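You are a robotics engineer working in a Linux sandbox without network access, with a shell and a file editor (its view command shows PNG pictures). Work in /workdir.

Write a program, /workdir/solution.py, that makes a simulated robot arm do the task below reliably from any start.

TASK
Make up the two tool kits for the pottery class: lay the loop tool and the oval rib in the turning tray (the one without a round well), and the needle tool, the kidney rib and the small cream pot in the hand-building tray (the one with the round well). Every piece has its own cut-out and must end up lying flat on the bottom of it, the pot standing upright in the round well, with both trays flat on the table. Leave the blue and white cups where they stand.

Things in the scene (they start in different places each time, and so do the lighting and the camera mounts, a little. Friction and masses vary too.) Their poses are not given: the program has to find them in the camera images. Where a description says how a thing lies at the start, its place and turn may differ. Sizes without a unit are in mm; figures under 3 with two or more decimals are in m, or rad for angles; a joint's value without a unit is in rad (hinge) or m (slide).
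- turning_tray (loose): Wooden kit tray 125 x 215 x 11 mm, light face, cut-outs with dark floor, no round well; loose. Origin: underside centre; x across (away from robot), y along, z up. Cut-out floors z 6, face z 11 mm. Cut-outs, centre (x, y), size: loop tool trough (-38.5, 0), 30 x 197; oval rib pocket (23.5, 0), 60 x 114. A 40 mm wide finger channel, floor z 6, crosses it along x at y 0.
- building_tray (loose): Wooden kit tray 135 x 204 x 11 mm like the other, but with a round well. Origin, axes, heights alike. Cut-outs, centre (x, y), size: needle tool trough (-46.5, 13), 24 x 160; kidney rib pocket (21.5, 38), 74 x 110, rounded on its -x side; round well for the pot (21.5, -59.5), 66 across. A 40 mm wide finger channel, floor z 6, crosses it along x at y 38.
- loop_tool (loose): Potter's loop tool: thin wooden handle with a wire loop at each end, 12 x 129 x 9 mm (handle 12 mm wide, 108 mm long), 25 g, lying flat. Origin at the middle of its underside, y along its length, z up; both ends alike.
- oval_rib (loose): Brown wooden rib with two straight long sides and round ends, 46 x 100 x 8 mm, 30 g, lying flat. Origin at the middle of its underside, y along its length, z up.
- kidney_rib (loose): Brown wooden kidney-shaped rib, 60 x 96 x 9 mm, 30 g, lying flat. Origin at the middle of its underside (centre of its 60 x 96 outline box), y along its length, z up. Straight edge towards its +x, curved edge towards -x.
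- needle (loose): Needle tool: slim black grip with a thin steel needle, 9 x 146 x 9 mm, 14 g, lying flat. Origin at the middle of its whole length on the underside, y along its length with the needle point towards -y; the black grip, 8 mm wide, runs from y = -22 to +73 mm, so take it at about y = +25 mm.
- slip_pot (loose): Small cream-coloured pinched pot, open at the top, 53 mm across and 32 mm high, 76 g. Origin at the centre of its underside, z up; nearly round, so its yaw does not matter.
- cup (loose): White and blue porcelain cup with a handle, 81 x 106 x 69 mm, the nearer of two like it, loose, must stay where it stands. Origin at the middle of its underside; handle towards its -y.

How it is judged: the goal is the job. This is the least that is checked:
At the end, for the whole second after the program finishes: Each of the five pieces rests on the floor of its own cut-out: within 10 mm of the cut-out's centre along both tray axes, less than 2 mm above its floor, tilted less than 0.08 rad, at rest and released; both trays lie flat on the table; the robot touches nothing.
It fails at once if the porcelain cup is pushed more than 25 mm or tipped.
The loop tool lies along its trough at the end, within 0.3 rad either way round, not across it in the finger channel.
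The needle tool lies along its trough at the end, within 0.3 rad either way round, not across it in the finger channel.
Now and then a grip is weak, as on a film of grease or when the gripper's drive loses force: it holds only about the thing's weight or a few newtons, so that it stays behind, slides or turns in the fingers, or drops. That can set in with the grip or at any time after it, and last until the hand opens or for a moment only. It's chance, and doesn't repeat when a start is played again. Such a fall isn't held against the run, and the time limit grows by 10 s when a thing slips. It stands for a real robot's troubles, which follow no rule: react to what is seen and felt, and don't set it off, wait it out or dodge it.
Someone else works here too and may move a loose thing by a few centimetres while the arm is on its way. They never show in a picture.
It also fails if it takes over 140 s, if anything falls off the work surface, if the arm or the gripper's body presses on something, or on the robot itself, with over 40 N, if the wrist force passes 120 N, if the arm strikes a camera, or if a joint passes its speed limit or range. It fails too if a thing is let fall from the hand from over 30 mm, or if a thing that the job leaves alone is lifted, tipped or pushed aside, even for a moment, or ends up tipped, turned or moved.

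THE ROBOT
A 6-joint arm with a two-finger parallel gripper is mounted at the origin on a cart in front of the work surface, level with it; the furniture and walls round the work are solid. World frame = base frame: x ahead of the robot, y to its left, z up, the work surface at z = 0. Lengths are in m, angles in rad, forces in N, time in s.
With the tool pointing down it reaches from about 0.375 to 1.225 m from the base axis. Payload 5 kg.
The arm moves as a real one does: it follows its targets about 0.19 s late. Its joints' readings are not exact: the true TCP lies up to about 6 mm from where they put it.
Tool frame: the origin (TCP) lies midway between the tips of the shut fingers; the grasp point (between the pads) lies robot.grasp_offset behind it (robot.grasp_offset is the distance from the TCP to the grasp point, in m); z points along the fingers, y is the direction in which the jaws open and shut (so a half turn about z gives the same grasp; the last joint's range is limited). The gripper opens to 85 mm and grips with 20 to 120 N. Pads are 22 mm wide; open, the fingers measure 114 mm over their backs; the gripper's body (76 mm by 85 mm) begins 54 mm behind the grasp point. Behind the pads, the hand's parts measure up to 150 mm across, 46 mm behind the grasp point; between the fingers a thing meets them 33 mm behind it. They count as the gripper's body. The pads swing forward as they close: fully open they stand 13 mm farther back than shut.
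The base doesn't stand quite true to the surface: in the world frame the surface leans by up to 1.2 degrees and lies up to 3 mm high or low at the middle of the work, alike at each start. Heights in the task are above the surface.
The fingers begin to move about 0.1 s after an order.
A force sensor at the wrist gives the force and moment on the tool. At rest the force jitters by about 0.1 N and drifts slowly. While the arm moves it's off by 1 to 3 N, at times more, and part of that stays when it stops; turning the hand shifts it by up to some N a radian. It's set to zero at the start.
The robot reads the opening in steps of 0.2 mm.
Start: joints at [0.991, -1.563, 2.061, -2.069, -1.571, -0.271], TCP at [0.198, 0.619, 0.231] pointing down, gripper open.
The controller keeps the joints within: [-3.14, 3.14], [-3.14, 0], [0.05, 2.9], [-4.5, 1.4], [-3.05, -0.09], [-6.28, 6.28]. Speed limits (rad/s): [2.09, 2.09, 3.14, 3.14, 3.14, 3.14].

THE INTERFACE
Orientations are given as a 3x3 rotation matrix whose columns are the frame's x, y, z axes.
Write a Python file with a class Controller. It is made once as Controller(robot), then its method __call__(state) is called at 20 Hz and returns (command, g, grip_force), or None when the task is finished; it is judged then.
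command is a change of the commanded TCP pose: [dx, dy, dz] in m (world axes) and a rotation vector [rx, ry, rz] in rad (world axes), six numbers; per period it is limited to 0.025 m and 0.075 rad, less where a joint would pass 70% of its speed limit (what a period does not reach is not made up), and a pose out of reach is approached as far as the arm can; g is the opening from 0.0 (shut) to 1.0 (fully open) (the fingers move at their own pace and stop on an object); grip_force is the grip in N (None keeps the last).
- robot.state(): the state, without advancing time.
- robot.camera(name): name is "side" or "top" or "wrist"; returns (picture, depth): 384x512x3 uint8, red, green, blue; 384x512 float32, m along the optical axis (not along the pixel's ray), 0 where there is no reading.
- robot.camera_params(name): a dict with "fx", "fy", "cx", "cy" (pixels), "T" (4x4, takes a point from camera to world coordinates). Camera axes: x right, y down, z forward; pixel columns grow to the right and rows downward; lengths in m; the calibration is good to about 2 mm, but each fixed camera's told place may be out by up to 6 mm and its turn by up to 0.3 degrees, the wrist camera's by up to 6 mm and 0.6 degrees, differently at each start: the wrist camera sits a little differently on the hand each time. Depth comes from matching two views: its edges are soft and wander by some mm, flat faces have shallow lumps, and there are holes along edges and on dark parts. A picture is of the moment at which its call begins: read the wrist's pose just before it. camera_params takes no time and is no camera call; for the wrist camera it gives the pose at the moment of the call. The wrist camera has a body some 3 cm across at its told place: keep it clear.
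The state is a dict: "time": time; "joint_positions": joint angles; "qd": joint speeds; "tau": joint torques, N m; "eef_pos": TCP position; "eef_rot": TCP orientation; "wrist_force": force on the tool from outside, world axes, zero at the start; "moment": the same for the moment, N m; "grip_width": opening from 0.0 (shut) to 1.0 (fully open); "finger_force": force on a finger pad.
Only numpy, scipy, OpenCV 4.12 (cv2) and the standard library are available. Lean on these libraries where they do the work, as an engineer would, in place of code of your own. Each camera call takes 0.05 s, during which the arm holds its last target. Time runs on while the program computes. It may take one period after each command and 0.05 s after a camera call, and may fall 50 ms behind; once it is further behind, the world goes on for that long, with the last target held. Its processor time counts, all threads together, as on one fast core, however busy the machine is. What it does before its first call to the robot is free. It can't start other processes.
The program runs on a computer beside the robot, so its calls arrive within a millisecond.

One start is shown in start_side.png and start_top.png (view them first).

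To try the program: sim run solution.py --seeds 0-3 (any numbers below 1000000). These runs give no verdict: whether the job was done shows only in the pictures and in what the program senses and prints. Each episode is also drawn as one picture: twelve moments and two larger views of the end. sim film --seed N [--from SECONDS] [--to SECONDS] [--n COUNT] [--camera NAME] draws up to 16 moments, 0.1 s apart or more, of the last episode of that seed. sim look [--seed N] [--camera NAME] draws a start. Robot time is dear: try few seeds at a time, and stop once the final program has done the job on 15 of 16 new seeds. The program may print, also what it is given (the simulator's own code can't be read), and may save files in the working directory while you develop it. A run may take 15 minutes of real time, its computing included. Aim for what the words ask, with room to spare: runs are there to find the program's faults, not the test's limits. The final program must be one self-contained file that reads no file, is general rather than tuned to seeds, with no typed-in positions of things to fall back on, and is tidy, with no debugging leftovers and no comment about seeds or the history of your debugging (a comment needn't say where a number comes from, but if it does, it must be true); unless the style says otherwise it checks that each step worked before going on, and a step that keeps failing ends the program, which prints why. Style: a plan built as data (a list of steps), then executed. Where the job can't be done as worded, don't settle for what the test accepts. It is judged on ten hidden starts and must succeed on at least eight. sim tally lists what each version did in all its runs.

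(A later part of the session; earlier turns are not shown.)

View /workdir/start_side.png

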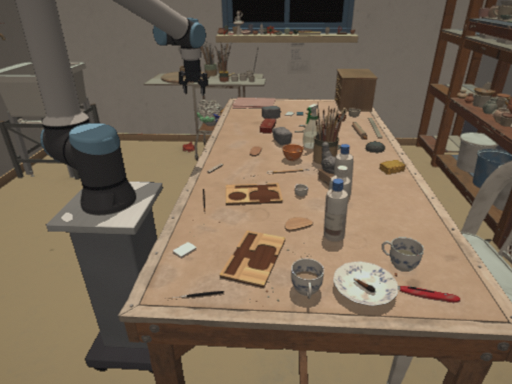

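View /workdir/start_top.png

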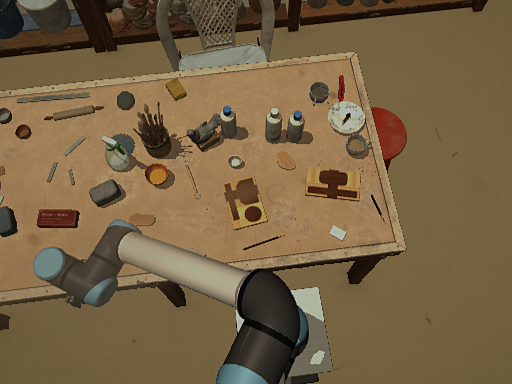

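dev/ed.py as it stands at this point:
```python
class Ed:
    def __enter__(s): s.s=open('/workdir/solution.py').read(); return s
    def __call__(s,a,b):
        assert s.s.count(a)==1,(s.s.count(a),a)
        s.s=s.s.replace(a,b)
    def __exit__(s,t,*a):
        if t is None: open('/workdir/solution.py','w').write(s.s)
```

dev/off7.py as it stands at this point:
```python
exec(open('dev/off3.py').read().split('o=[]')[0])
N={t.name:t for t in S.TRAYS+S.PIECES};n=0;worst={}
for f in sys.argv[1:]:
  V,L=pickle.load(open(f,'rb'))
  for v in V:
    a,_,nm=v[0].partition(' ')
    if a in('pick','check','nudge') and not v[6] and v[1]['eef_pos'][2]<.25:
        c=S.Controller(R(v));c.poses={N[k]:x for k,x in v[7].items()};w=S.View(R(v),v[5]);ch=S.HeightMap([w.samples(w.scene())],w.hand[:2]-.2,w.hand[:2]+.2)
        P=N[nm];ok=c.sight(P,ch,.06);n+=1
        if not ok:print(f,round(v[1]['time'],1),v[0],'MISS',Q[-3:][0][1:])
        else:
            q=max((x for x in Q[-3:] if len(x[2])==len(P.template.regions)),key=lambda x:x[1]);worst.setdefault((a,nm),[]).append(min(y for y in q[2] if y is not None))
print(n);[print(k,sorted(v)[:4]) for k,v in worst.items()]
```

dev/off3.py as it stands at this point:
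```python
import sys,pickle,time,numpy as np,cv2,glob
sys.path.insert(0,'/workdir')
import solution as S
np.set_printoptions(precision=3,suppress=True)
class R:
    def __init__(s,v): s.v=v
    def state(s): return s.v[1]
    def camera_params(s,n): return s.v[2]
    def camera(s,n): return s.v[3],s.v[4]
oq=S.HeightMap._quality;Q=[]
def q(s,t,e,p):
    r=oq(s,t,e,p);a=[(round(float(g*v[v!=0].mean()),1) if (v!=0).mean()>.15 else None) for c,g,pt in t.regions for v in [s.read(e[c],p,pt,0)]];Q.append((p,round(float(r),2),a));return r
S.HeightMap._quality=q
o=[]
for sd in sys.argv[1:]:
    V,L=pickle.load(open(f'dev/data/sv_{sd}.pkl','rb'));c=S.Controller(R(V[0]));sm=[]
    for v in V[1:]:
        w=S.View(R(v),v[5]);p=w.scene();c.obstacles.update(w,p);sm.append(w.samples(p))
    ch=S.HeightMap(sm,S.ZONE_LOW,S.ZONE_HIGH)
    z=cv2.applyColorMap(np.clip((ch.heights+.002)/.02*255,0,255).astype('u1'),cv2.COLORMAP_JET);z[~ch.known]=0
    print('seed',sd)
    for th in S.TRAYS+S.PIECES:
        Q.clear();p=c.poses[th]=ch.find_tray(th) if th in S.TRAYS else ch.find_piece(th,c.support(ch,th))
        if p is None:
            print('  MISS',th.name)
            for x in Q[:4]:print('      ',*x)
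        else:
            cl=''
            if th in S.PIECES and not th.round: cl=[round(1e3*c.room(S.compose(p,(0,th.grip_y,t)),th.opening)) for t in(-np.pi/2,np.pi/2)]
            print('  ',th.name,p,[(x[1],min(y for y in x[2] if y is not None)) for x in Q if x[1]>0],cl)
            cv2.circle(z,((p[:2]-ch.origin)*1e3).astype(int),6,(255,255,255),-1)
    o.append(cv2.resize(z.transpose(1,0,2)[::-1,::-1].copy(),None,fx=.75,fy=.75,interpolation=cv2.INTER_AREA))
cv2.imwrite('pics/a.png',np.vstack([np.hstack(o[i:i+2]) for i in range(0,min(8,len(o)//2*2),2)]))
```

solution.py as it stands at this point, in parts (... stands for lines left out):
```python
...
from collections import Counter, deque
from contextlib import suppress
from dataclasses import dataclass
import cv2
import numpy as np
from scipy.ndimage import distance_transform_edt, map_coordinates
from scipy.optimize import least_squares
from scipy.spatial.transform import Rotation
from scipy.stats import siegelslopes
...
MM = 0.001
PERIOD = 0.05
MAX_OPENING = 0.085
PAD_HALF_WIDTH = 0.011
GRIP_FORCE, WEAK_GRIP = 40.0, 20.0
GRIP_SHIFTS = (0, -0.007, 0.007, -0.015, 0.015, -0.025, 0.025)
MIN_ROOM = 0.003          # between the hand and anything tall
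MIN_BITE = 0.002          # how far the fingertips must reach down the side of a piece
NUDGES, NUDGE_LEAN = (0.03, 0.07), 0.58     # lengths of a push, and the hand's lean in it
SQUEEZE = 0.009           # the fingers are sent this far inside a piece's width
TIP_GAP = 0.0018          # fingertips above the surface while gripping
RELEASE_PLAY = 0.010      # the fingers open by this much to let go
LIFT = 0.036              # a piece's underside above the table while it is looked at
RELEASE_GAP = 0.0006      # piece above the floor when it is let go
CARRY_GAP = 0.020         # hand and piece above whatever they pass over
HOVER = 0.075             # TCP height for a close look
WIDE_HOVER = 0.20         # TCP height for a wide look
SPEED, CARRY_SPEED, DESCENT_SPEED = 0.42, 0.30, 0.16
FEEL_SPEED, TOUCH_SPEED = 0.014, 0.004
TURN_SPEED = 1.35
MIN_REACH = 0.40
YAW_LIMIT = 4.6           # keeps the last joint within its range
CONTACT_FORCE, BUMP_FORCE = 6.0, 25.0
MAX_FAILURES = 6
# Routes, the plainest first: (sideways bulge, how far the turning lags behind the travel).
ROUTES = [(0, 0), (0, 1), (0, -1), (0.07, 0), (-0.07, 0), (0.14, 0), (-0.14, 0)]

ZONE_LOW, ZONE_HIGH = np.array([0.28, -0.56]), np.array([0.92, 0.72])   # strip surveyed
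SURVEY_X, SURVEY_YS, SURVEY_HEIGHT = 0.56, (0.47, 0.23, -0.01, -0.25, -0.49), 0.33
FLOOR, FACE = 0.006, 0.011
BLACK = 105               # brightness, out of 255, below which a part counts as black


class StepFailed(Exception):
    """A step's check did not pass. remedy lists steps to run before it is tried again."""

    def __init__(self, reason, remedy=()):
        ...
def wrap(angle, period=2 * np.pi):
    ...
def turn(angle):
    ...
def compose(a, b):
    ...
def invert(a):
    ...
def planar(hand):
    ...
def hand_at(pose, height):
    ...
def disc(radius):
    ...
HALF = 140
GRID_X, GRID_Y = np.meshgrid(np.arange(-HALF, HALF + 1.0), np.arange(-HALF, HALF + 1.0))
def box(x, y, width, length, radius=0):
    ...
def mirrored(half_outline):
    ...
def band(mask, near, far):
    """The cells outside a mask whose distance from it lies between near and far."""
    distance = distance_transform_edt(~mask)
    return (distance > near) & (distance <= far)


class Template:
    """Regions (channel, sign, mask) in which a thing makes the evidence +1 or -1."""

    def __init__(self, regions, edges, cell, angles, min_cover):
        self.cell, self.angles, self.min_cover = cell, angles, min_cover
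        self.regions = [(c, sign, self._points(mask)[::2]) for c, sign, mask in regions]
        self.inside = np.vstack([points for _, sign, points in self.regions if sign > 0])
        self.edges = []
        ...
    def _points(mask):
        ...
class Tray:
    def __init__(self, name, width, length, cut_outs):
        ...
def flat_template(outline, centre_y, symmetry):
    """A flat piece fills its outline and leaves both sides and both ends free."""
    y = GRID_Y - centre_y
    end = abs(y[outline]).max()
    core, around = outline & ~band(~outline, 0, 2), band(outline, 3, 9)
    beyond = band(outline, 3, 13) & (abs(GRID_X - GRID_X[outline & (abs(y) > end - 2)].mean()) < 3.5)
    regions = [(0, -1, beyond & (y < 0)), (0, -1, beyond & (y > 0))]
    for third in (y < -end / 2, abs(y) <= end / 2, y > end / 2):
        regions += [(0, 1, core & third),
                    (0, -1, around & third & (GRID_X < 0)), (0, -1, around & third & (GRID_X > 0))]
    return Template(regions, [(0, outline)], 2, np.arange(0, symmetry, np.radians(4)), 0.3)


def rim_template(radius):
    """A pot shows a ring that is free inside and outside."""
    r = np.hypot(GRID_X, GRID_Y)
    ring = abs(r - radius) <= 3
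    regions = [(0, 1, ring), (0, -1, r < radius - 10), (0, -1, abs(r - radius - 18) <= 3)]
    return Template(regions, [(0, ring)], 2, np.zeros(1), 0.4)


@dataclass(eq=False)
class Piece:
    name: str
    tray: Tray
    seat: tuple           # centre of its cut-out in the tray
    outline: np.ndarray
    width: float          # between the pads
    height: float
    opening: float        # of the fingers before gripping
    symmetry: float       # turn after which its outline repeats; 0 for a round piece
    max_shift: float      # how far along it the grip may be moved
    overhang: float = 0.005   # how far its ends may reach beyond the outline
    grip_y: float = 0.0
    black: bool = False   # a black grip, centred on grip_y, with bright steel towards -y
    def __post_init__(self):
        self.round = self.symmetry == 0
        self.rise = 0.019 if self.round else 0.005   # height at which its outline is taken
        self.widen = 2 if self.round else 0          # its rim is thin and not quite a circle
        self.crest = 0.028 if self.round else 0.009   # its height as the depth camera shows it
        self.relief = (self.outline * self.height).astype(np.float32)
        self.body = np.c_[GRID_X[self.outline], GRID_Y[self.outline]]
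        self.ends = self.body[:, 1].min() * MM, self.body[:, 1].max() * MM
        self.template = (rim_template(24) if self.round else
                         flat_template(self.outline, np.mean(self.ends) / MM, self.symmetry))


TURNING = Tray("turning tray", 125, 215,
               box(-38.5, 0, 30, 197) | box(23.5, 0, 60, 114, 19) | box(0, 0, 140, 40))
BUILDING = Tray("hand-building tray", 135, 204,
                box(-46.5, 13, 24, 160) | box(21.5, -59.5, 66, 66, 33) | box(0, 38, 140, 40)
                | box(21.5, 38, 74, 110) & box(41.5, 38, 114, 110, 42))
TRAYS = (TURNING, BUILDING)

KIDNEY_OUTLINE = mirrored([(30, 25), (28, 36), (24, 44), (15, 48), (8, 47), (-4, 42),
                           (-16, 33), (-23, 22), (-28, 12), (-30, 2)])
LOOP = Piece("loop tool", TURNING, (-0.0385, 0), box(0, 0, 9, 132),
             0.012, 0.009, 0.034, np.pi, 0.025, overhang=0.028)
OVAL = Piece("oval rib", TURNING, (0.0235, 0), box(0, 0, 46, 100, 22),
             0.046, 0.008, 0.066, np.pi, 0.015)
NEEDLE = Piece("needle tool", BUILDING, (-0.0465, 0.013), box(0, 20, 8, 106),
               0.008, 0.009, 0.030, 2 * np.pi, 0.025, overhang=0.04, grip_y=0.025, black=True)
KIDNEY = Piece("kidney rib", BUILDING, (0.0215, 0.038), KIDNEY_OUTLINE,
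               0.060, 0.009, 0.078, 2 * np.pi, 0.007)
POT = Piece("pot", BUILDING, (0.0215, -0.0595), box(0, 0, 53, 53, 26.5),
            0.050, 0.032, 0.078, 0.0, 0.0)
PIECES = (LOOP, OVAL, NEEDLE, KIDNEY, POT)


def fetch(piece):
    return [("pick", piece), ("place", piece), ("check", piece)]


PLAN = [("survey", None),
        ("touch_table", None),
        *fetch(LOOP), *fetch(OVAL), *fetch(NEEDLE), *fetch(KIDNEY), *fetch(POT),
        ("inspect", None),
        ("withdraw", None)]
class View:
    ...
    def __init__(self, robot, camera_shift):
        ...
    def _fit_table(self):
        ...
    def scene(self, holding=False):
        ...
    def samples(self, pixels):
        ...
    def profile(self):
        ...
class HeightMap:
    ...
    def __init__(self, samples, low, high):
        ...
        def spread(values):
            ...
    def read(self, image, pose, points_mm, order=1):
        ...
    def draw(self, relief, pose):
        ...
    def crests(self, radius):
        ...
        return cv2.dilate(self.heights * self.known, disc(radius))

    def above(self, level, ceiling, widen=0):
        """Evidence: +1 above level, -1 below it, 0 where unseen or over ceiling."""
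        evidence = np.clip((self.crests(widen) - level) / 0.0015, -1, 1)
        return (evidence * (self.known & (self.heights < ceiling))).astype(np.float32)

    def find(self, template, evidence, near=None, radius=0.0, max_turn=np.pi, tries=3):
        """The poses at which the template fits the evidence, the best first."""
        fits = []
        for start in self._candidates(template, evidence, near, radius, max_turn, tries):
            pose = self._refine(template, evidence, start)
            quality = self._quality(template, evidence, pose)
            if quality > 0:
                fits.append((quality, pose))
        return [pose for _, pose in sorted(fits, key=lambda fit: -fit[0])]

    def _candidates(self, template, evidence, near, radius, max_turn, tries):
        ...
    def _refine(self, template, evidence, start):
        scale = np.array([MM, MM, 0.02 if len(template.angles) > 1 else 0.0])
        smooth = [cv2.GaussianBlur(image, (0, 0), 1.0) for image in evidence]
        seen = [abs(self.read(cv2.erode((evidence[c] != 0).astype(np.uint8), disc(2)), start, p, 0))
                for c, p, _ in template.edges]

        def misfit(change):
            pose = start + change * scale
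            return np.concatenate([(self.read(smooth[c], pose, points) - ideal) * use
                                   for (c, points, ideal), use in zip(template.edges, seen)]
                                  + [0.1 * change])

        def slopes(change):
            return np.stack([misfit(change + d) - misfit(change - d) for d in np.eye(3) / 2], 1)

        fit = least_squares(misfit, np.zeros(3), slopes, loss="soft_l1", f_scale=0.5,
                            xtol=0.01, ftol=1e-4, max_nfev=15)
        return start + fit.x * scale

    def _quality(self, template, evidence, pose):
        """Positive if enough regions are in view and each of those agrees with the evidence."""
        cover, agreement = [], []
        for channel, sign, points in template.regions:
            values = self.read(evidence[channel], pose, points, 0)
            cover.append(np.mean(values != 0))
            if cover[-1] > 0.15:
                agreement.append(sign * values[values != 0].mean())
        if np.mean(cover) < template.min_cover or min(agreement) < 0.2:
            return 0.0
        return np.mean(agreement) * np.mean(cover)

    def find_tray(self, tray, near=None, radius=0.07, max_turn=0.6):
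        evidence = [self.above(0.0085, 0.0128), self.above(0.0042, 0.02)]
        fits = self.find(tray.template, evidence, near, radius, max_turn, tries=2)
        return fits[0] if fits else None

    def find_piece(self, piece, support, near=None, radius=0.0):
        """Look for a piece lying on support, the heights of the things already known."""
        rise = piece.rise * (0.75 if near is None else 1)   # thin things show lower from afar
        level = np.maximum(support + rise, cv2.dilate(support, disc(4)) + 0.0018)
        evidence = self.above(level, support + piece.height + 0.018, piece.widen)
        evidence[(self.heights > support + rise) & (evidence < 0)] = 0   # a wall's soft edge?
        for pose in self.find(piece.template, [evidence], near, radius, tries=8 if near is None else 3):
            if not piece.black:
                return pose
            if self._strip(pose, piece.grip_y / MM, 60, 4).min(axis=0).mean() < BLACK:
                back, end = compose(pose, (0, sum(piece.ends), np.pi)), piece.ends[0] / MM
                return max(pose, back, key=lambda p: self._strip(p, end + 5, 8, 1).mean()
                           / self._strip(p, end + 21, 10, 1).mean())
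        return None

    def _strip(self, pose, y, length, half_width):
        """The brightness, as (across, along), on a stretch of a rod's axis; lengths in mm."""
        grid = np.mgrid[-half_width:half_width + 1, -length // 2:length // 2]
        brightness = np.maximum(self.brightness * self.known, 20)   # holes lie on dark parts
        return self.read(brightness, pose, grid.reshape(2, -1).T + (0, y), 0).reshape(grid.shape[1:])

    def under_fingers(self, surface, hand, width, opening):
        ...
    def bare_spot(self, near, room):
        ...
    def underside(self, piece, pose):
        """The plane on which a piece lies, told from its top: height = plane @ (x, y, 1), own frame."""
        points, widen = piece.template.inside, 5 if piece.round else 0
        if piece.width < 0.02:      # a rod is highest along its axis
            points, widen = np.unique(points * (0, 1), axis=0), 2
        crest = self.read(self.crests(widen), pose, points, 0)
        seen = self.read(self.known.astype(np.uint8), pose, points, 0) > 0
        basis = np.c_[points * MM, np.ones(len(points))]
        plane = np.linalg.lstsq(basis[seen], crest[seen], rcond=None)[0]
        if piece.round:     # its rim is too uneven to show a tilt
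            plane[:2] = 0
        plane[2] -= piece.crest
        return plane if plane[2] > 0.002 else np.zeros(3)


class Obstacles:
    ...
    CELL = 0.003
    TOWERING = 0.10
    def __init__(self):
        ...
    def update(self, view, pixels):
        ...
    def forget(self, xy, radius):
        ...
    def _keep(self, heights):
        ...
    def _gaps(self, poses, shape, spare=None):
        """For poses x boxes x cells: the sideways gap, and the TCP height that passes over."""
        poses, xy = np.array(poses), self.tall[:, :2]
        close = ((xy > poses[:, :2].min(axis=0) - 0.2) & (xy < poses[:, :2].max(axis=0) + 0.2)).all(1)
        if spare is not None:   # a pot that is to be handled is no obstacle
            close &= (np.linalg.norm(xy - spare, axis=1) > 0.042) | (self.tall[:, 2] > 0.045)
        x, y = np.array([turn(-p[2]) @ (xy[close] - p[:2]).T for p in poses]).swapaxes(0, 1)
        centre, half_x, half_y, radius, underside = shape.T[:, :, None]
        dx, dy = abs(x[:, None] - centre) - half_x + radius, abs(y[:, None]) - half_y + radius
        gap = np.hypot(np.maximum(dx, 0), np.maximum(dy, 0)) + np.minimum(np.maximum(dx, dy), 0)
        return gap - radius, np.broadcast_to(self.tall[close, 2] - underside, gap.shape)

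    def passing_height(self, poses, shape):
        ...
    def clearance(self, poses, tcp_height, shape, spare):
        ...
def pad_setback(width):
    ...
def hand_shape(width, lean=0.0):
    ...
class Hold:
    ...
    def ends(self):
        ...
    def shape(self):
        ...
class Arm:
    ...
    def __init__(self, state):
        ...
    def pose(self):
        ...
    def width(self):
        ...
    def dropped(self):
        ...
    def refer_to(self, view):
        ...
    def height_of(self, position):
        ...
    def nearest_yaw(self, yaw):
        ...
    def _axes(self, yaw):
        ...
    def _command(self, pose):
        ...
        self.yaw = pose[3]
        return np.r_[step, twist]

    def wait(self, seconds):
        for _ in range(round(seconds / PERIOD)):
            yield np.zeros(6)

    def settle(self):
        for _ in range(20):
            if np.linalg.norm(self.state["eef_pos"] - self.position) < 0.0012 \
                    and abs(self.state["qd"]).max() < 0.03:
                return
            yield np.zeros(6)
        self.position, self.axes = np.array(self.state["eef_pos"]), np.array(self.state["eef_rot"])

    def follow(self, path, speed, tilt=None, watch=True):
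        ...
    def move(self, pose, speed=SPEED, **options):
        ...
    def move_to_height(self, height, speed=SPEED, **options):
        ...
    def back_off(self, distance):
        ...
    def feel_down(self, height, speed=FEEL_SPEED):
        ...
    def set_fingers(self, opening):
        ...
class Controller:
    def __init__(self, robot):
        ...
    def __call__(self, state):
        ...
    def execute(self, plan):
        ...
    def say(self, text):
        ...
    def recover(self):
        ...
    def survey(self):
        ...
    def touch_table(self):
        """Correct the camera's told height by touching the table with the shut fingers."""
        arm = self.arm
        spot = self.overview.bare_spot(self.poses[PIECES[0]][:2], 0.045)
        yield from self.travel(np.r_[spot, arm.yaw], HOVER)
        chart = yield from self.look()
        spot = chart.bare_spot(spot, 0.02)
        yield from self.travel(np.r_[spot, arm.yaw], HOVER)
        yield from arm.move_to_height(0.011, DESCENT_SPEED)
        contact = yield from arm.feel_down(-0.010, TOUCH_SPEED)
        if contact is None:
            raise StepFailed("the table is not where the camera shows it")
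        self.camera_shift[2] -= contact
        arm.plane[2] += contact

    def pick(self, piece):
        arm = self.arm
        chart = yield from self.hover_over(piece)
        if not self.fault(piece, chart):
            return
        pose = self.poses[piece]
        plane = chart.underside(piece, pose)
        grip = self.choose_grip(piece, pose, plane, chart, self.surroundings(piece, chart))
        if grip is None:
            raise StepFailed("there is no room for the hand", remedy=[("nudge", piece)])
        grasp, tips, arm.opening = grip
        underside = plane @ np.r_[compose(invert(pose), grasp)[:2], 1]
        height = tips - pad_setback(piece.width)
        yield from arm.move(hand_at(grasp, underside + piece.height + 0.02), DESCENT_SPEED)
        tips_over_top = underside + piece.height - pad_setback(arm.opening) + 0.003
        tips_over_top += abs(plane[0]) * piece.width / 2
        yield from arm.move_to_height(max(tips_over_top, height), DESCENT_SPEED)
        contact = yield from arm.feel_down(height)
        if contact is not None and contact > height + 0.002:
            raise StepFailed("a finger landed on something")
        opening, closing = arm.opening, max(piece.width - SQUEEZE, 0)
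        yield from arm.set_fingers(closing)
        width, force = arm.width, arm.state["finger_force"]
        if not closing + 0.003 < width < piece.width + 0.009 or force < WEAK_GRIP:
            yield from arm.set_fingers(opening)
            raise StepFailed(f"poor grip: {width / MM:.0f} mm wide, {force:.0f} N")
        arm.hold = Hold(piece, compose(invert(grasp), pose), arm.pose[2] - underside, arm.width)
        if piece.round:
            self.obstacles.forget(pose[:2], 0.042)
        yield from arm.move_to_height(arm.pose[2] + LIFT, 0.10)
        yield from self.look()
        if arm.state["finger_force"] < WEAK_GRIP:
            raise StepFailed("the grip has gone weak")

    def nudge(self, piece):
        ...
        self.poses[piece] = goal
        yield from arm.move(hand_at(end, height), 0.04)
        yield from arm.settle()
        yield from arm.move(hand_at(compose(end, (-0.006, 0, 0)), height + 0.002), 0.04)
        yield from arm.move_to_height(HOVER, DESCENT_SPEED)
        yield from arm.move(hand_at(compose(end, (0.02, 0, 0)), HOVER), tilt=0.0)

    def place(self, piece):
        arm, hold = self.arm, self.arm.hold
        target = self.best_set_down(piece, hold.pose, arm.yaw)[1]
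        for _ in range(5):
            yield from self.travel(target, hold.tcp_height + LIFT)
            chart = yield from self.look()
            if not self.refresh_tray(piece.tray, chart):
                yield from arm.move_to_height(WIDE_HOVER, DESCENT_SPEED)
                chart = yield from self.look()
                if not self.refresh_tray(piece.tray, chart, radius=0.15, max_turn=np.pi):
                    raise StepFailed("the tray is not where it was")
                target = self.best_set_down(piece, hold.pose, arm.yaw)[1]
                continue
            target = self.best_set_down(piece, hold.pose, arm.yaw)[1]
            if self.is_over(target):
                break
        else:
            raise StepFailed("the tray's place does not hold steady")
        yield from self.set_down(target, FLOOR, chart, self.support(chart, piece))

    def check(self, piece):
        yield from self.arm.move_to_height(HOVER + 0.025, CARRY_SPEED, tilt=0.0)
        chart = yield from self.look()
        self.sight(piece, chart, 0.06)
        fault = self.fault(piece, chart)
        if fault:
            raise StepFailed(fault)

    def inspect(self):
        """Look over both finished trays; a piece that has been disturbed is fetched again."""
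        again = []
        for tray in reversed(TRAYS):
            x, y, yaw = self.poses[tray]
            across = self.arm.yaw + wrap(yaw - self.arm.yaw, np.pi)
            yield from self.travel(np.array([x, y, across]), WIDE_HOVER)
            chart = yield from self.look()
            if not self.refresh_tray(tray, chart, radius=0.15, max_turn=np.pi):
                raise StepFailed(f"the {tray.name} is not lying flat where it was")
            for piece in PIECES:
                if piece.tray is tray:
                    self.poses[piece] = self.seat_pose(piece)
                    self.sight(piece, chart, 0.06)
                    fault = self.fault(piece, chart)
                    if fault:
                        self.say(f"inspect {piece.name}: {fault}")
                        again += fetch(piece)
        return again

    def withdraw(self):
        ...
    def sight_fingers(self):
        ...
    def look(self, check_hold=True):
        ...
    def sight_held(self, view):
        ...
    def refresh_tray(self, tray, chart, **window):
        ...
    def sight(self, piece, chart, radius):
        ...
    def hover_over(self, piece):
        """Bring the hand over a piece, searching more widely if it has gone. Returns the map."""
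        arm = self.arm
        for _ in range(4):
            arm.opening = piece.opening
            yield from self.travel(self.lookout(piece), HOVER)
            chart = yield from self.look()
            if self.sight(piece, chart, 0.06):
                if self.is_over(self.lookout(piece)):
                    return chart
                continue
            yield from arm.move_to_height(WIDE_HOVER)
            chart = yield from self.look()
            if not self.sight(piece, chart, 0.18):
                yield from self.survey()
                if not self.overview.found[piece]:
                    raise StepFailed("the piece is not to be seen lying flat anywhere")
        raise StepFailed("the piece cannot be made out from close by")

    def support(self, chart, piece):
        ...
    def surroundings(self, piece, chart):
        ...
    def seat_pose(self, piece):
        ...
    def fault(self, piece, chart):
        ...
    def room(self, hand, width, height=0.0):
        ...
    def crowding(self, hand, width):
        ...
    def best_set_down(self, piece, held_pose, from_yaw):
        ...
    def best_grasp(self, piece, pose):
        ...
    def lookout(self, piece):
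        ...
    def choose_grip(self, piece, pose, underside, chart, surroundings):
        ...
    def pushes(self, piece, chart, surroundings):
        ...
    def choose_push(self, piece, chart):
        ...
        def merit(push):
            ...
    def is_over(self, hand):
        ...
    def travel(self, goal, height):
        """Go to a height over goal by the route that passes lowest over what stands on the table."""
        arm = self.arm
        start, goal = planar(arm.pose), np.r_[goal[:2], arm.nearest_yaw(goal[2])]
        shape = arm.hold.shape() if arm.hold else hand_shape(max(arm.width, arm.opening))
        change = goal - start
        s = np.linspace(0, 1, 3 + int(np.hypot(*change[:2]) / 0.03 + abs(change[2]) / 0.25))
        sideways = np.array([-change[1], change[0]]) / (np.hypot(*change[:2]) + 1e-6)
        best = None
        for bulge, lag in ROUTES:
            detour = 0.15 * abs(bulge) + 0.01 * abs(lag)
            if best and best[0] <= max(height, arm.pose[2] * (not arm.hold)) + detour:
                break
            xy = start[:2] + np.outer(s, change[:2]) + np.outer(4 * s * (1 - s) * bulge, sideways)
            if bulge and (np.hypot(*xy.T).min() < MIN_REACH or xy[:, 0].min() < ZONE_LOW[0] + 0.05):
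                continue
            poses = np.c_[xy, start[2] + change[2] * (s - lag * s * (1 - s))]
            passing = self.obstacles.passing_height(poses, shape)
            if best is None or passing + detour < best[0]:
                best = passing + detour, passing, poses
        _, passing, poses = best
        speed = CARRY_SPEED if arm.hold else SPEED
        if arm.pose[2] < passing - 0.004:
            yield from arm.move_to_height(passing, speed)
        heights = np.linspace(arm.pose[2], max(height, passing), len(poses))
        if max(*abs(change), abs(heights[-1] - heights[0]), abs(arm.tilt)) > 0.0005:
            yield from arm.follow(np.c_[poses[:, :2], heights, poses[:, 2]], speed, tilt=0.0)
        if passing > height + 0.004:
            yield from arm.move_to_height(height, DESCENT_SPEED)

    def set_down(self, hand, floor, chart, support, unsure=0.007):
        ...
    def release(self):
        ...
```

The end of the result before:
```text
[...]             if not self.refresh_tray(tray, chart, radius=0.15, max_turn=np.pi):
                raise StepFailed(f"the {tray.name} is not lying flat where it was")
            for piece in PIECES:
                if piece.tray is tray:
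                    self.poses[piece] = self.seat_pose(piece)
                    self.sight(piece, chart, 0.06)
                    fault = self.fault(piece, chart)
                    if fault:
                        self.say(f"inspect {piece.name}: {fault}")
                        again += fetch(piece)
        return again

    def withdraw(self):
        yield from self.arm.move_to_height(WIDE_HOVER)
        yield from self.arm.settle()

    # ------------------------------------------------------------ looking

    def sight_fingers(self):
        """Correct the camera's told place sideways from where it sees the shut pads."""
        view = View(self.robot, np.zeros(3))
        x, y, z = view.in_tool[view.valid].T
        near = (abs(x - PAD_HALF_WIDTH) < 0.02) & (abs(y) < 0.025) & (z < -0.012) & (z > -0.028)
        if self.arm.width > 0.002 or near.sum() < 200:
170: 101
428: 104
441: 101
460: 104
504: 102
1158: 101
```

```bash
cd /workdir/dev; python3 - <<'E'
from ed import Ed
with Ed() as r:
    r('''NEEDLE = Piece("needle tool", BUILDING, (-0.0465, 0.013), box(0, 20, 8, 106),''','''NEEDLE = Piece("needle tool", BUILDING, (-0.0465, 0.013), box(0, 20, 6, 106) | box(0, 20, 8, 56),''')
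    r('''    def find(self, template, evidence, near=None, radius=0.0, max_turn=np.pi, tries=3):
''','''    def find(self, template, evidence, near, radius, tries, max_turn=np.pi, min_agreement=0.2):
''')
    r('self._quality(template, evidence, pose)\n','self._quality(template, evidence, pose, min_agreement)\n')
    r('def _quality(self, template, evidence, pose):','def _quality(self, template, evidence, pose, min_agreement):')
    r('min(agreement) < 0.2:','min(agreement) < min_agreement:')
    r('near, radius, max_turn, tries=2)','near, radius, tries=2, max_turn=max_turn)')
    r('''        for pose in self.find(piece.template, [evidence], near, radius, tries=8 if near is None else 3):
''','''        effort = dict(tries=8) if near is None else dict(tries=3, min_agreement=-0.15)
        for pose in self.find(piece.template, [evidence], near, radius, **effort):
''')
    r('''   # a wall's soft edge?''','''   # unsure beside a wall''')
    r('''    beyond = band(outline, 3, 13) & (abs(GRID_X - GRID_X[outline & (abs(y) > end - 2)].mean()) < 3.5)
''','''    tip_x = GRID_X[outline & (abs(y) > end - 2)].mean()
    beyond = band(outline, 3, 13) & (abs(GRID_X - tip_x) < 3.5)
''')
    r('''        return self.read(brightness, pose, grid.reshape(2, -1).T + (0, y), 0).reshape(grid.shape[1:])
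''','''        points = grid.reshape(2, -1).T + (0, y)
        return self.read(brightness, pose, points, 0).reshape(grid.shape[1:])
''')
    r('The plane on which a piece lies, told from its top: height = plane @ (x, y, 1), own frame.',"A piece's underside, told from its top: height = plane @ (x, y, 1) in its own frame.")
    r('''        close = ((xy > poses[:, :2].min(axis=0) - 0.2) & (xy < poses[:, :2].max(axis=0) + 0.2)).all(1)
''','''        low, high = poses[:, :2].min(axis=0) - 0.2, poses[:, :2].max(axis=0) + 0.2
        close = ((xy > low) & (xy < high)).all(axis=1)
''')
    r('by the route that passes lowest over what stands on the table.','by the route that passes lowest over the obstacles.')
    r('''    """Regions (channel, sign, mask) in which a thing makes the evidence +1 or -1."""
''','''    """How a thing shows in evidence images, which are +1 above some height and -1 below it.

    regions are (image number, expected sign, mask) and serve to find and recognise it;
    edges are (image number, mask) and serve to refine its pose. The search runs on
    cells of the given size, at the given angles; min_cover is the share that must be in view.
    """
''')
    r('''        self.rise = 0.019 if self.round else 0.005   # height at which its outline is taken
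        self.widen = 2 if self.round else 0          # its rim is thin and not quite a circle
''','''        self.rise = 0.019 if self.round else 0.005    # height at which its outline is taken
        self.widen = 2 if self.round else 0           # a rim is thin and not quite a circle
''')
    r('''    seat: tuple           # centre of its cut-out in the tray
    outline: np.ndarray
    width: float          # between the pads
    height: float
    opening: float        # of the fingers before gripping
    symmetry: float       # turn after which its outline repeats; 0 for a round piece
    max_shift: float      # how far along it the grip may be moved
    overhang: float = 0.005   # how far its ends may reach beyond the outline
    grip_y: float = 0.0
    black: bool = False   # a black''','''    seat: tuple               # centre of its cut-out in the tray
    outline: np.ndarray       # without wires or needle point
    width: float              # between the pads
    height: float
    opening: float            # of the fingers before gripping
    symmetry: float           # turn after which its outline repeats; 0 for a round piece
    max_shift: float          # how far along it the grip may be moved
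    overhang: float = 0.005   # how far its ends may reach beyond the outline
    grip_y: float = 0.0
    black: bool = False       # a black''')
    s=r.s;a=s.index('LOOP = Piece');b=s.index('PIECES = ')
    r.s=s[:a]+'''LOOP = Piece("loop tool", TURNING, (-0.0385, 0), box(0, 0, 9, 132),
             width=0.012, height=0.009, opening=0.034, symmetry=np.pi, max_shift=0.025,
             overhang=0.028)
OVAL = Piece("oval rib", TURNING, (0.0235, 0), box(0, 0, 46, 100, 22),
             width=0.046, height=0.008, opening=0.066, symmetry=np.pi, max_shift=0.015)
NEEDLE = Piece("needle tool", BUILDING, (-0.0465, 0.013), box(0, 20, 6, 106) | box(0, 20, 8, 56),
               width=0.008, height=0.009, opening=0.030, symmetry=2 * np.pi, max_shift=0.025,
               overhang=0.04, grip_y=0.025, black=True)
KIDNEY = Piece("kidney rib", BUILDING, (0.0215, 0.038), KIDNEY_OUTLINE,
               width=0.060, height=0.009, opening=0.078, symmetry=2 * np.pi, max_shift=0.007)
POT = Piece("pot", BUILDING, (0.0215, -0.0595), box(0, 0, 53, 53, 26.5),
            width=0.050, height=0.032, opening=0.078, symmetry=0.0, max_shift=0.0)
'''+s[b:]
    r('''        spot = self.overview.bare_spot(self.poses[PIECES[0]][:2], 0.045)''','''        spot = self.overview.bare_spot(self.poses[PIECES[0]][:2], 0.06)''')
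    r('        if contact is None:\n            raise StepFailed("the table is not where','        if contact is None or abs(contact) > 0.008:\n            raise StepFailed("the table is not where')
    r('''                    if fault:
                        self.say(f"inspect {piece.name}: {fault}")
                        again += fetch(piece)
''','''                    x, y = (self.poses[piece] - self.seat_pose(piece))[:2] / MM
                    verdict = fault or f"flat in its cut-out, {np.hypot(x, y):.1f} mm off centre"
                    self.say(f"inspect {piece.name}: {verdict}")
                    if fault:
                        again += fetch(piece)
''')
    r('''    def pick(self, piece):
''','''    def pick(self, piece):
        """Grip a piece, lift it and see that it is held. A piece found in place is left there."""
''')
    r('''    def place(self, piece):
''','''    def place(self, piece):
        """Carry the held piece to its tray, find the tray afresh and lay the piece in it."""
''')
    r('''    def check(self, piece):
''','''    def check(self, piece):
        """Rise and see that the piece lies flat in its cut-out."""
''')
    r('''arm.pose[2] - underside, arm.width)''','''arm.pose[2] - underside, width)''')
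    r('MIN_REACH = 0.40\n','MIN_REACH = 0.40          # from the base axis\n')
    r('MAX_FAILURES = 6\n','MAX_FAILURES = 6          # for each piece, or for each step that has none\n')
    r('FLOOR, FACE = 0.006, 0.011\n',"FLOOR, FACE = 0.006, 0.011      # heights of a tray's cut-outs and of its top\n")
    r('''            if np.linalg.norm(self.state["eef_pos"] - self.position) < 0.0012 \\
                    and abs(self.state["qd"]).max() < 0.03:
''','''            lag = np.linalg.norm(self.state["eef_pos"] - self.position)
            if lag < 0.0012 and abs(self.state["qd"]).max() < 0.03:
''')
    r('''    def settle(self):
''','''    def settle(self):
        """Wait for the arm to arrive. If it does not, take its real pose as the commanded one."""
''')
    r('''            if self.sight(piece, chart, 0.06):
                if self.is_over''','''            if self.sight(piece, chart, 0.06):
                if self.is_over''')
    r('''        seen = [abs(self.read(cv2.erode((evidence[c] != 0).astype(np.uint8), disc(2)), start, p, 0))
''','''        seen = [self.read(cv2.erode((evidence[c] != 0).astype(np.uint8), disc(2)), start, p, 0)
''')
E
cd ..; sed -i 's/^def q(s,t,e,p):/def q(s,t,e,p,m):/; s/r=oq(s,t,e,p);/r=oq(s,t,e,p,m);/' dev/off3.py; awk 'length>100{print FNR": "length}' solution.py; python3 dev/off7.py dev/data/run_* dev/old/run_16[56]*; python3 dev/off3.py 1 2 5 6 7 8 9 12 13 14 | grep needle; python3 - <<'E'
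exec(open('/workdir/dev/off3.py').read().split('o=[]')[0])
for f in sorted(glob.glob('dev/old/run_16[56]*')):
    V,L=pickle.load(open(f,'rb'));sm=[]
    for v in V[1:6]:
        w=S.View(R(v),v[5]);sm.append(w.samples(w.scene()))
    ch=S.HeightMap(sm,S.ZONE_LOW,S.ZONE_HIGH);c=S.Controller(R(v));out=[]
    for th in S.TRAYS+S.PIECES:
        Q.clear();c.poses[th]=ch.find_tray(th) if th in S.TRAYS else ch.find_piece(th,c.support(ch,th));out.append(sorted([x[1] for x in Q])[::-1][:2])
    print(out,ch.bare_spot(c.poses[S.LOOP][:2],.06))
E
```

```text
dev/old/run_166642.pkl 44.4 pick needle tool MISS (0.0, [-0.2, 1.0, 0.9, 0.9, 1.0, 1.0, 1.0, 1.0, 1.0, 1.0, 1.0])
117
('pick', 'loop tool') [0.8, 0.8, 0.9, 1.0]
('check', 'loop tool') [1.0, 1.0, 1.0, 1.0]
('pick', 'oval rib') [0.6, 0.6, 1.0, 1.0]
('nudge', 'oval rib') [1.0, 1.0]
('check', 'oval rib') [1.0, 1.0, 1.0, 1.0]
('pick', 'needle tool') [0.7, 0.7, 0.8, 0.8]
('nudge', 'needle tool') [0.6, 0.7, 0.8, 0.9]
('check', 'needle tool') [0.9, 0.9, 0.9, 0.9]
('pick', 'kidney rib') [1.0, 1.0, 1.0, 1.0]
('check', 'kidney rib') [1.0, 1.0, 1.0, 1.0]
('pick', 'pot') [0.7, 0.8, 0.8, 0.8]
('check', 'pot') [0.8, 0.9, 0.9, 0.9]
('nudge', 'kidney rib') [1.0]
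   needle tool [ 0.634 -0.346  4.411] [(0.99, 1.0)] [-6, -6]
   needle tool [ 0.688 -0.153  3.361] [(0.98, 1.0)] [-3, -3]
   needle tool [ 0.636 -0.102  0.76 ] [(0.99, 1.0), (0.61, 0.2)] [59, 98]
   needle tool [0.539 0.378 2.504] [(1.0, 1.0)] [74, 74]
   needle tool [0.565 0.328 7.584] [(0.98, 0.9)] [63, 63]
   needle tool [ 0.51  -0.324  7.368] [(0.99, 1.0)] [100, 100]
   needle tool [ 0.63  -0.183  6.016] [(0.99, 0.9), (0.67, 0.2)] [53, 53]
   needle tool [0.549 0.299 1.365] [(0.99, 1.0)] [90, 90]
   needle tool [0.499 0.442 5.395] [(0.99, 0.9), (0.63, 0.2)] [69, 69]
   needle tool [0.467 0.462 1.107] [(1.0, 1.0), (0.67, 0.3)] [100, 100]
[[0.97, 0.0], [0.95, 0.0], [0.97, 0.0], [1.0, 0.0], [0.99, 0.64], [1.0, 0.86], [0.99, 0.0]] [ 0.439 -0.417]
[[0.97, 0.0], [0.96, 0.0], [0.99, 0.0], [1.0, 0.0], [0.98, 0.65], [1.0, 0.85], [0.94, 0.0]] [ 0.793 -0.266]
[[0.97, 0.0], [0.97, 0.0], [0.99, 0.0], [1.0, 0.0], [0.98, 0.63], [1.0, 0.87], [0.98, 0.0]] [0.416 0.416]
[[0.96, 0.0], [0.96, 0.0], [0.98, 0.0], [1.0, 0.0], [0.99, 0.65], [0.99, 0.0], [0.98, 0.0]] [0.661 0.096]
[[0.97, 0.5], [0.97, 0.0], [0.99, 0.0], [1.0, 0.0], [0.99, 0.64], [1.0, 0.9], [1.0, 0.0]] [ 0.504 -0.305]
[[0.97, 0.0], [0.96, 0.0], [0.99, 0.0], [1.0, 0.54], [0.99, 0.0], [1.0, 0.89], [0.95, 0.0]] [ 0.476 -0.27 ]
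[[0.96, 0.0], [0.96, 0.0], [0.99, 0.0], [0.99, 0.0], [0.99, 0.0], [1.0, 0.84], [1.0, 0.0]] [ 0.755 -0.288]
[[0.96, 0.0], [0.97, 0.0], [0.98, 0.0], [1.0, 0.0], [0.98, 0.63], [0.97, 0.85], [0.97, 0.24]] [0.672 0.207]
```

```bash
cd /workdir/dev; python3 - <<'E'
from ed import Ed
with Ed() as r:
    s=r.s;a=s.index('    def bare_spot');b=s.index('    def underside')
    r.s=s[:a]+'''    def bare_spots(self, near, radius):
        """The places within reach that have only bare table around them, the nearest first."""
        bare = (self.known & (abs(self.heights) < 0.002)).astype(np.uint8)
        distance = cv2.distanceTransform(np.pad(bare, 1), cv2.DIST_L2, 3)[1:-1, 1:-1] * MM
        spots = self.origin + np.argwhere(distance[::8, ::8] >= radius)[:, ::-1] * 8 * MM
        spots = spots[np.hypot(*spots.T) > MIN_REACH]
        return spots[np.argsort(np.linalg.norm(spots - near, axis=1))]

'''+s[b:]
    r('''        spot = self.overview.bare_spot(self.poses[PIECES[0]][:2], 0.06)
        yield from self.travel(np.r_[spot, arm.yaw], HOVER)
        chart = yield from self.look()
        spot = chart.bare_spot(spot, 0.02)
        yield from self.travel(np.r_[spot, arm.yaw], HOVER)
''','''        spot = self.open_spot(self.overview, self.poses[PIECES[0]], 0.06)
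        yield from self.travel(spot, HOVER)
        chart = yield from self.look()
        yield from self.travel(self.open_spot(chart, spot, 0.02), HOVER)
''')
    r('''    def best_set_down(''','''    def open_spot(self, chart, near, radius):
        """The nearest hand pose over bare table with nothing tall close to the hand."""
        for spot in chart.bare_spots(near[:2], radius):
            hand = np.r_[spot, self.arm.yaw]
            if self.room(hand, 0.0) > radius:
                return hand
        raise StepFailed("there is no bare spot on the table")

    def best_set_down(''')
    r('''dict(tries=8) if near is None else dict(tries=3, min_agreement=-0.15)
        for pose in self.find(piece.template, [evidence], near, radius, **effort):''','''(8, 0.35) if near is None else (3, -0.35)
        for pose in self.find(piece.template, [evidence], near, radius, tries, min_agreement):''')
    r("        effort = (8","        tries, min_agreement = (8")
    r("tries, max_turn=np.pi, min_agreement=0.2)","tries, min_agreement, max_turn=np.pi)")
    r("tries=2, max_turn=max_turn)","2, 0.2, max_turn)")
E
cd ..; rm -f dev/old/* dev/data/run_*; sim run solution.py --seeds 100-107 | grep -v 'printed\|drawn'
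```

```text
seed 100: ran (67.08 s, 4.08 s of it while the program computed)
  peaks (forces smoothed over 0.04 s; joint_speed as a share of its limit): {'wrist_N': 18.71, 'joint_speed': 0.5}
      63.4 s  inspect needle tool: flat in its cut-out, 2.1 mm off centre
      63.4 s  inspect kidney rib: flat in its cut-out, 0.7 mm off centre
      63.4 s  inspect pot: flat in its cut-out, 1.0 mm off centre
      65.3 s  inspect loop tool: flat in its cut-out, 2.2 mm off centre
      65.3 s  inspect oval rib: flat in its cut-out, 2.1 mm off centre
      65.8 s  both kits are made up
seed 101: ran (73.14 s, 4.19 s of it while the program computed)
  peaks (forces smoothed over 0.04 s; joint_speed as a share of its limit): {'wrist_N': 27.1, 'joint_speed': 0.61}
      47.7 s  pick kidney rib: the piece slipped out of the fingers
      69.5 s  inspect needle tool: flat in its cut-out, 0.5 mm off centre
      69.5 s  inspect kidney rib: flat in its cut-out, 1.6 mm off centre
      69.5 s  inspect pot: flat in its cut-out, 1.9 mm off centre
      71.3 s  inspect loop tool: flat in its cut-out, 2.3 mm off centre
      71.3 s  inspect oval rib: flat in its cut-out, 2.1 mm off centre
      71.8 s  both kits are made up
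seed 102: ran (72.54 s, 4.49 s of it while the program computed)
  peaks (forces smoothed over 0.04 s; joint_speed as a share of its limit): {'wrist_N': 31.45, 'joint_speed': 0.63}; upsets: ['loop_tool was moved 26 mm at 9.2 s']
      46.8 s  pick kidney rib: the piece slipped out of the fingers
      68.6 s  inspect needle tool: flat in its cut-out, 1.5 mm off centre
      68.6 s  inspect kidney rib: flat in its cut-out, 0.8 mm off centre
      68.6 s  inspect pot: flat in its cut-out, 1.8 mm off centre
      70.7 s  inspect loop tool: flat in its cut-out, 1.6 mm off centre
      70.7 s  inspect oval rib: flat in its cut-out, 2.4 mm off centre
      71.2 s  both kits are made up
seed 103: ran (72.71 s, 4.36 s of it while the program computed)
  peaks (forces smoothed over 0.04 s; joint_speed as a share of its limit): {'wrist_N': 18.14, 'joint_speed': 0.52}; upsets: ['loop_tool was moved 18 mm at 8.9 s']
      35.2 s  pick needle tool: the piece slipped out of the fingers
      38.8 s  pick needle tool: the piece slipped out of the fingers
      68.8 s  inspect needle tool: flat in its cut-out, 0.3 mm off centre
      68.8 s  inspect kidney rib: flat in its cut-out, 1.5 mm off centre
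      68.8 s  inspect pot: flat in its cut-out, 2.2 mm off centre
      70.8 s  inspect loop tool: flat in its cut-out, 1.6 mm off centre
      70.8 s  inspect oval rib: flat in its cut-out, 2.2 mm off centre
      71.4 s  both kits are made up
seed 104: ran (68.03 s, 4.08 s of it while the program computed)
  peaks (forces smoothed over 0.04 s; joint_speed as a share of its limit): {'wrist_N': 17.88, 'joint_speed': 0.47}
      64.2 s  inspect needle tool: flat in its cut-out, 0.4 mm off centre
      64.2 s  inspect kidney rib: flat in its cut-out, 0.7 mm off centre
      64.2 s  inspect pot: flat in its cut-out, 2.9 mm off centre
      66.1 s  inspect loop tool: flat in its cut-out, 1.9 mm off centre
      66.1 s  inspect oval rib: flat in its cut-out, 2.2 mm off centre
      66.7 s  both kits are made up
seed 105: ran (70.9 s, 4.25 s of it while the program computed)
  peaks (forces smoothed over 0.04 s; joint_speed as a share of its limit): {'wrist_N': 16.7, 'joint_speed': 0.52}; upsets: ['loop_tool was moved 29 mm at 10.5 s']
      67.2 s  inspect needle tool: flat in its cut-out, 1.8 mm off centre
      67.2 s  inspect kidney rib: flat in its cut-out, 1.2 mm off centre
      67.2 s  inspect pot: flat in its cut-out, 0.8 mm off centre
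      69.1 s  inspect loop tool: flat in its cut-out, 2.2 mm off centre
      69.1 s  inspect oval rib: flat in its cut-out, 1.7 mm off centre
      69.6 s  both kits are made up
seed 106: ran (71.23 s, 4.28 s of it while the program computed)
  peaks (forces smoothed over 0.04 s; joint_speed as a share of its limit): {'wrist_N': 15.34, 'joint_speed': 0.59}
      43.1 s  check needle tool: it is not to be seen in its cut-out
      65.1 s  inspect needle tool: it is not to be seen in its cut-out
      65.1 s  inspect kidney rib: flat in its cut-out, 1.4 mm off centre
      65.1 s  inspect pot: flat in its cut-out, 1.0 mm off centre
      66.9 s  inspect loop tool: flat in its cut-out, 0.4 mm off centre
      66.9 s  inspect oval rib: flat in its cut-out, 2.3 mm off centre
      69.9 s  both kits are made up
seed 107: ran (71.82 s, 4.22 s of it while the program computed)
  peaks (forces smoothed over 0.04 s; joint_speed as a share of its limit): {'wrist_N': 12.19, 'joint_speed': 0.47}
      28.4 s  pick oval rib: the grip has gone weak
      68.2 s  inspect needle tool: flat in its cut-out, 1.5 mm off centre
      68.2 s  inspect kidney rib: flat in its cut-out, 1.5 mm off centre
      68.2 s  inspect pot: flat in its cut-out, 1.1 mm off centre
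      70.0 s  inspect loop tool: flat in its cut-out, 2.1 mm off centre
      70.0 s  inspect oval rib: flat in its cut-out, 0.6 mm off centre
      70.5 s  both kits are made up
8 run
```

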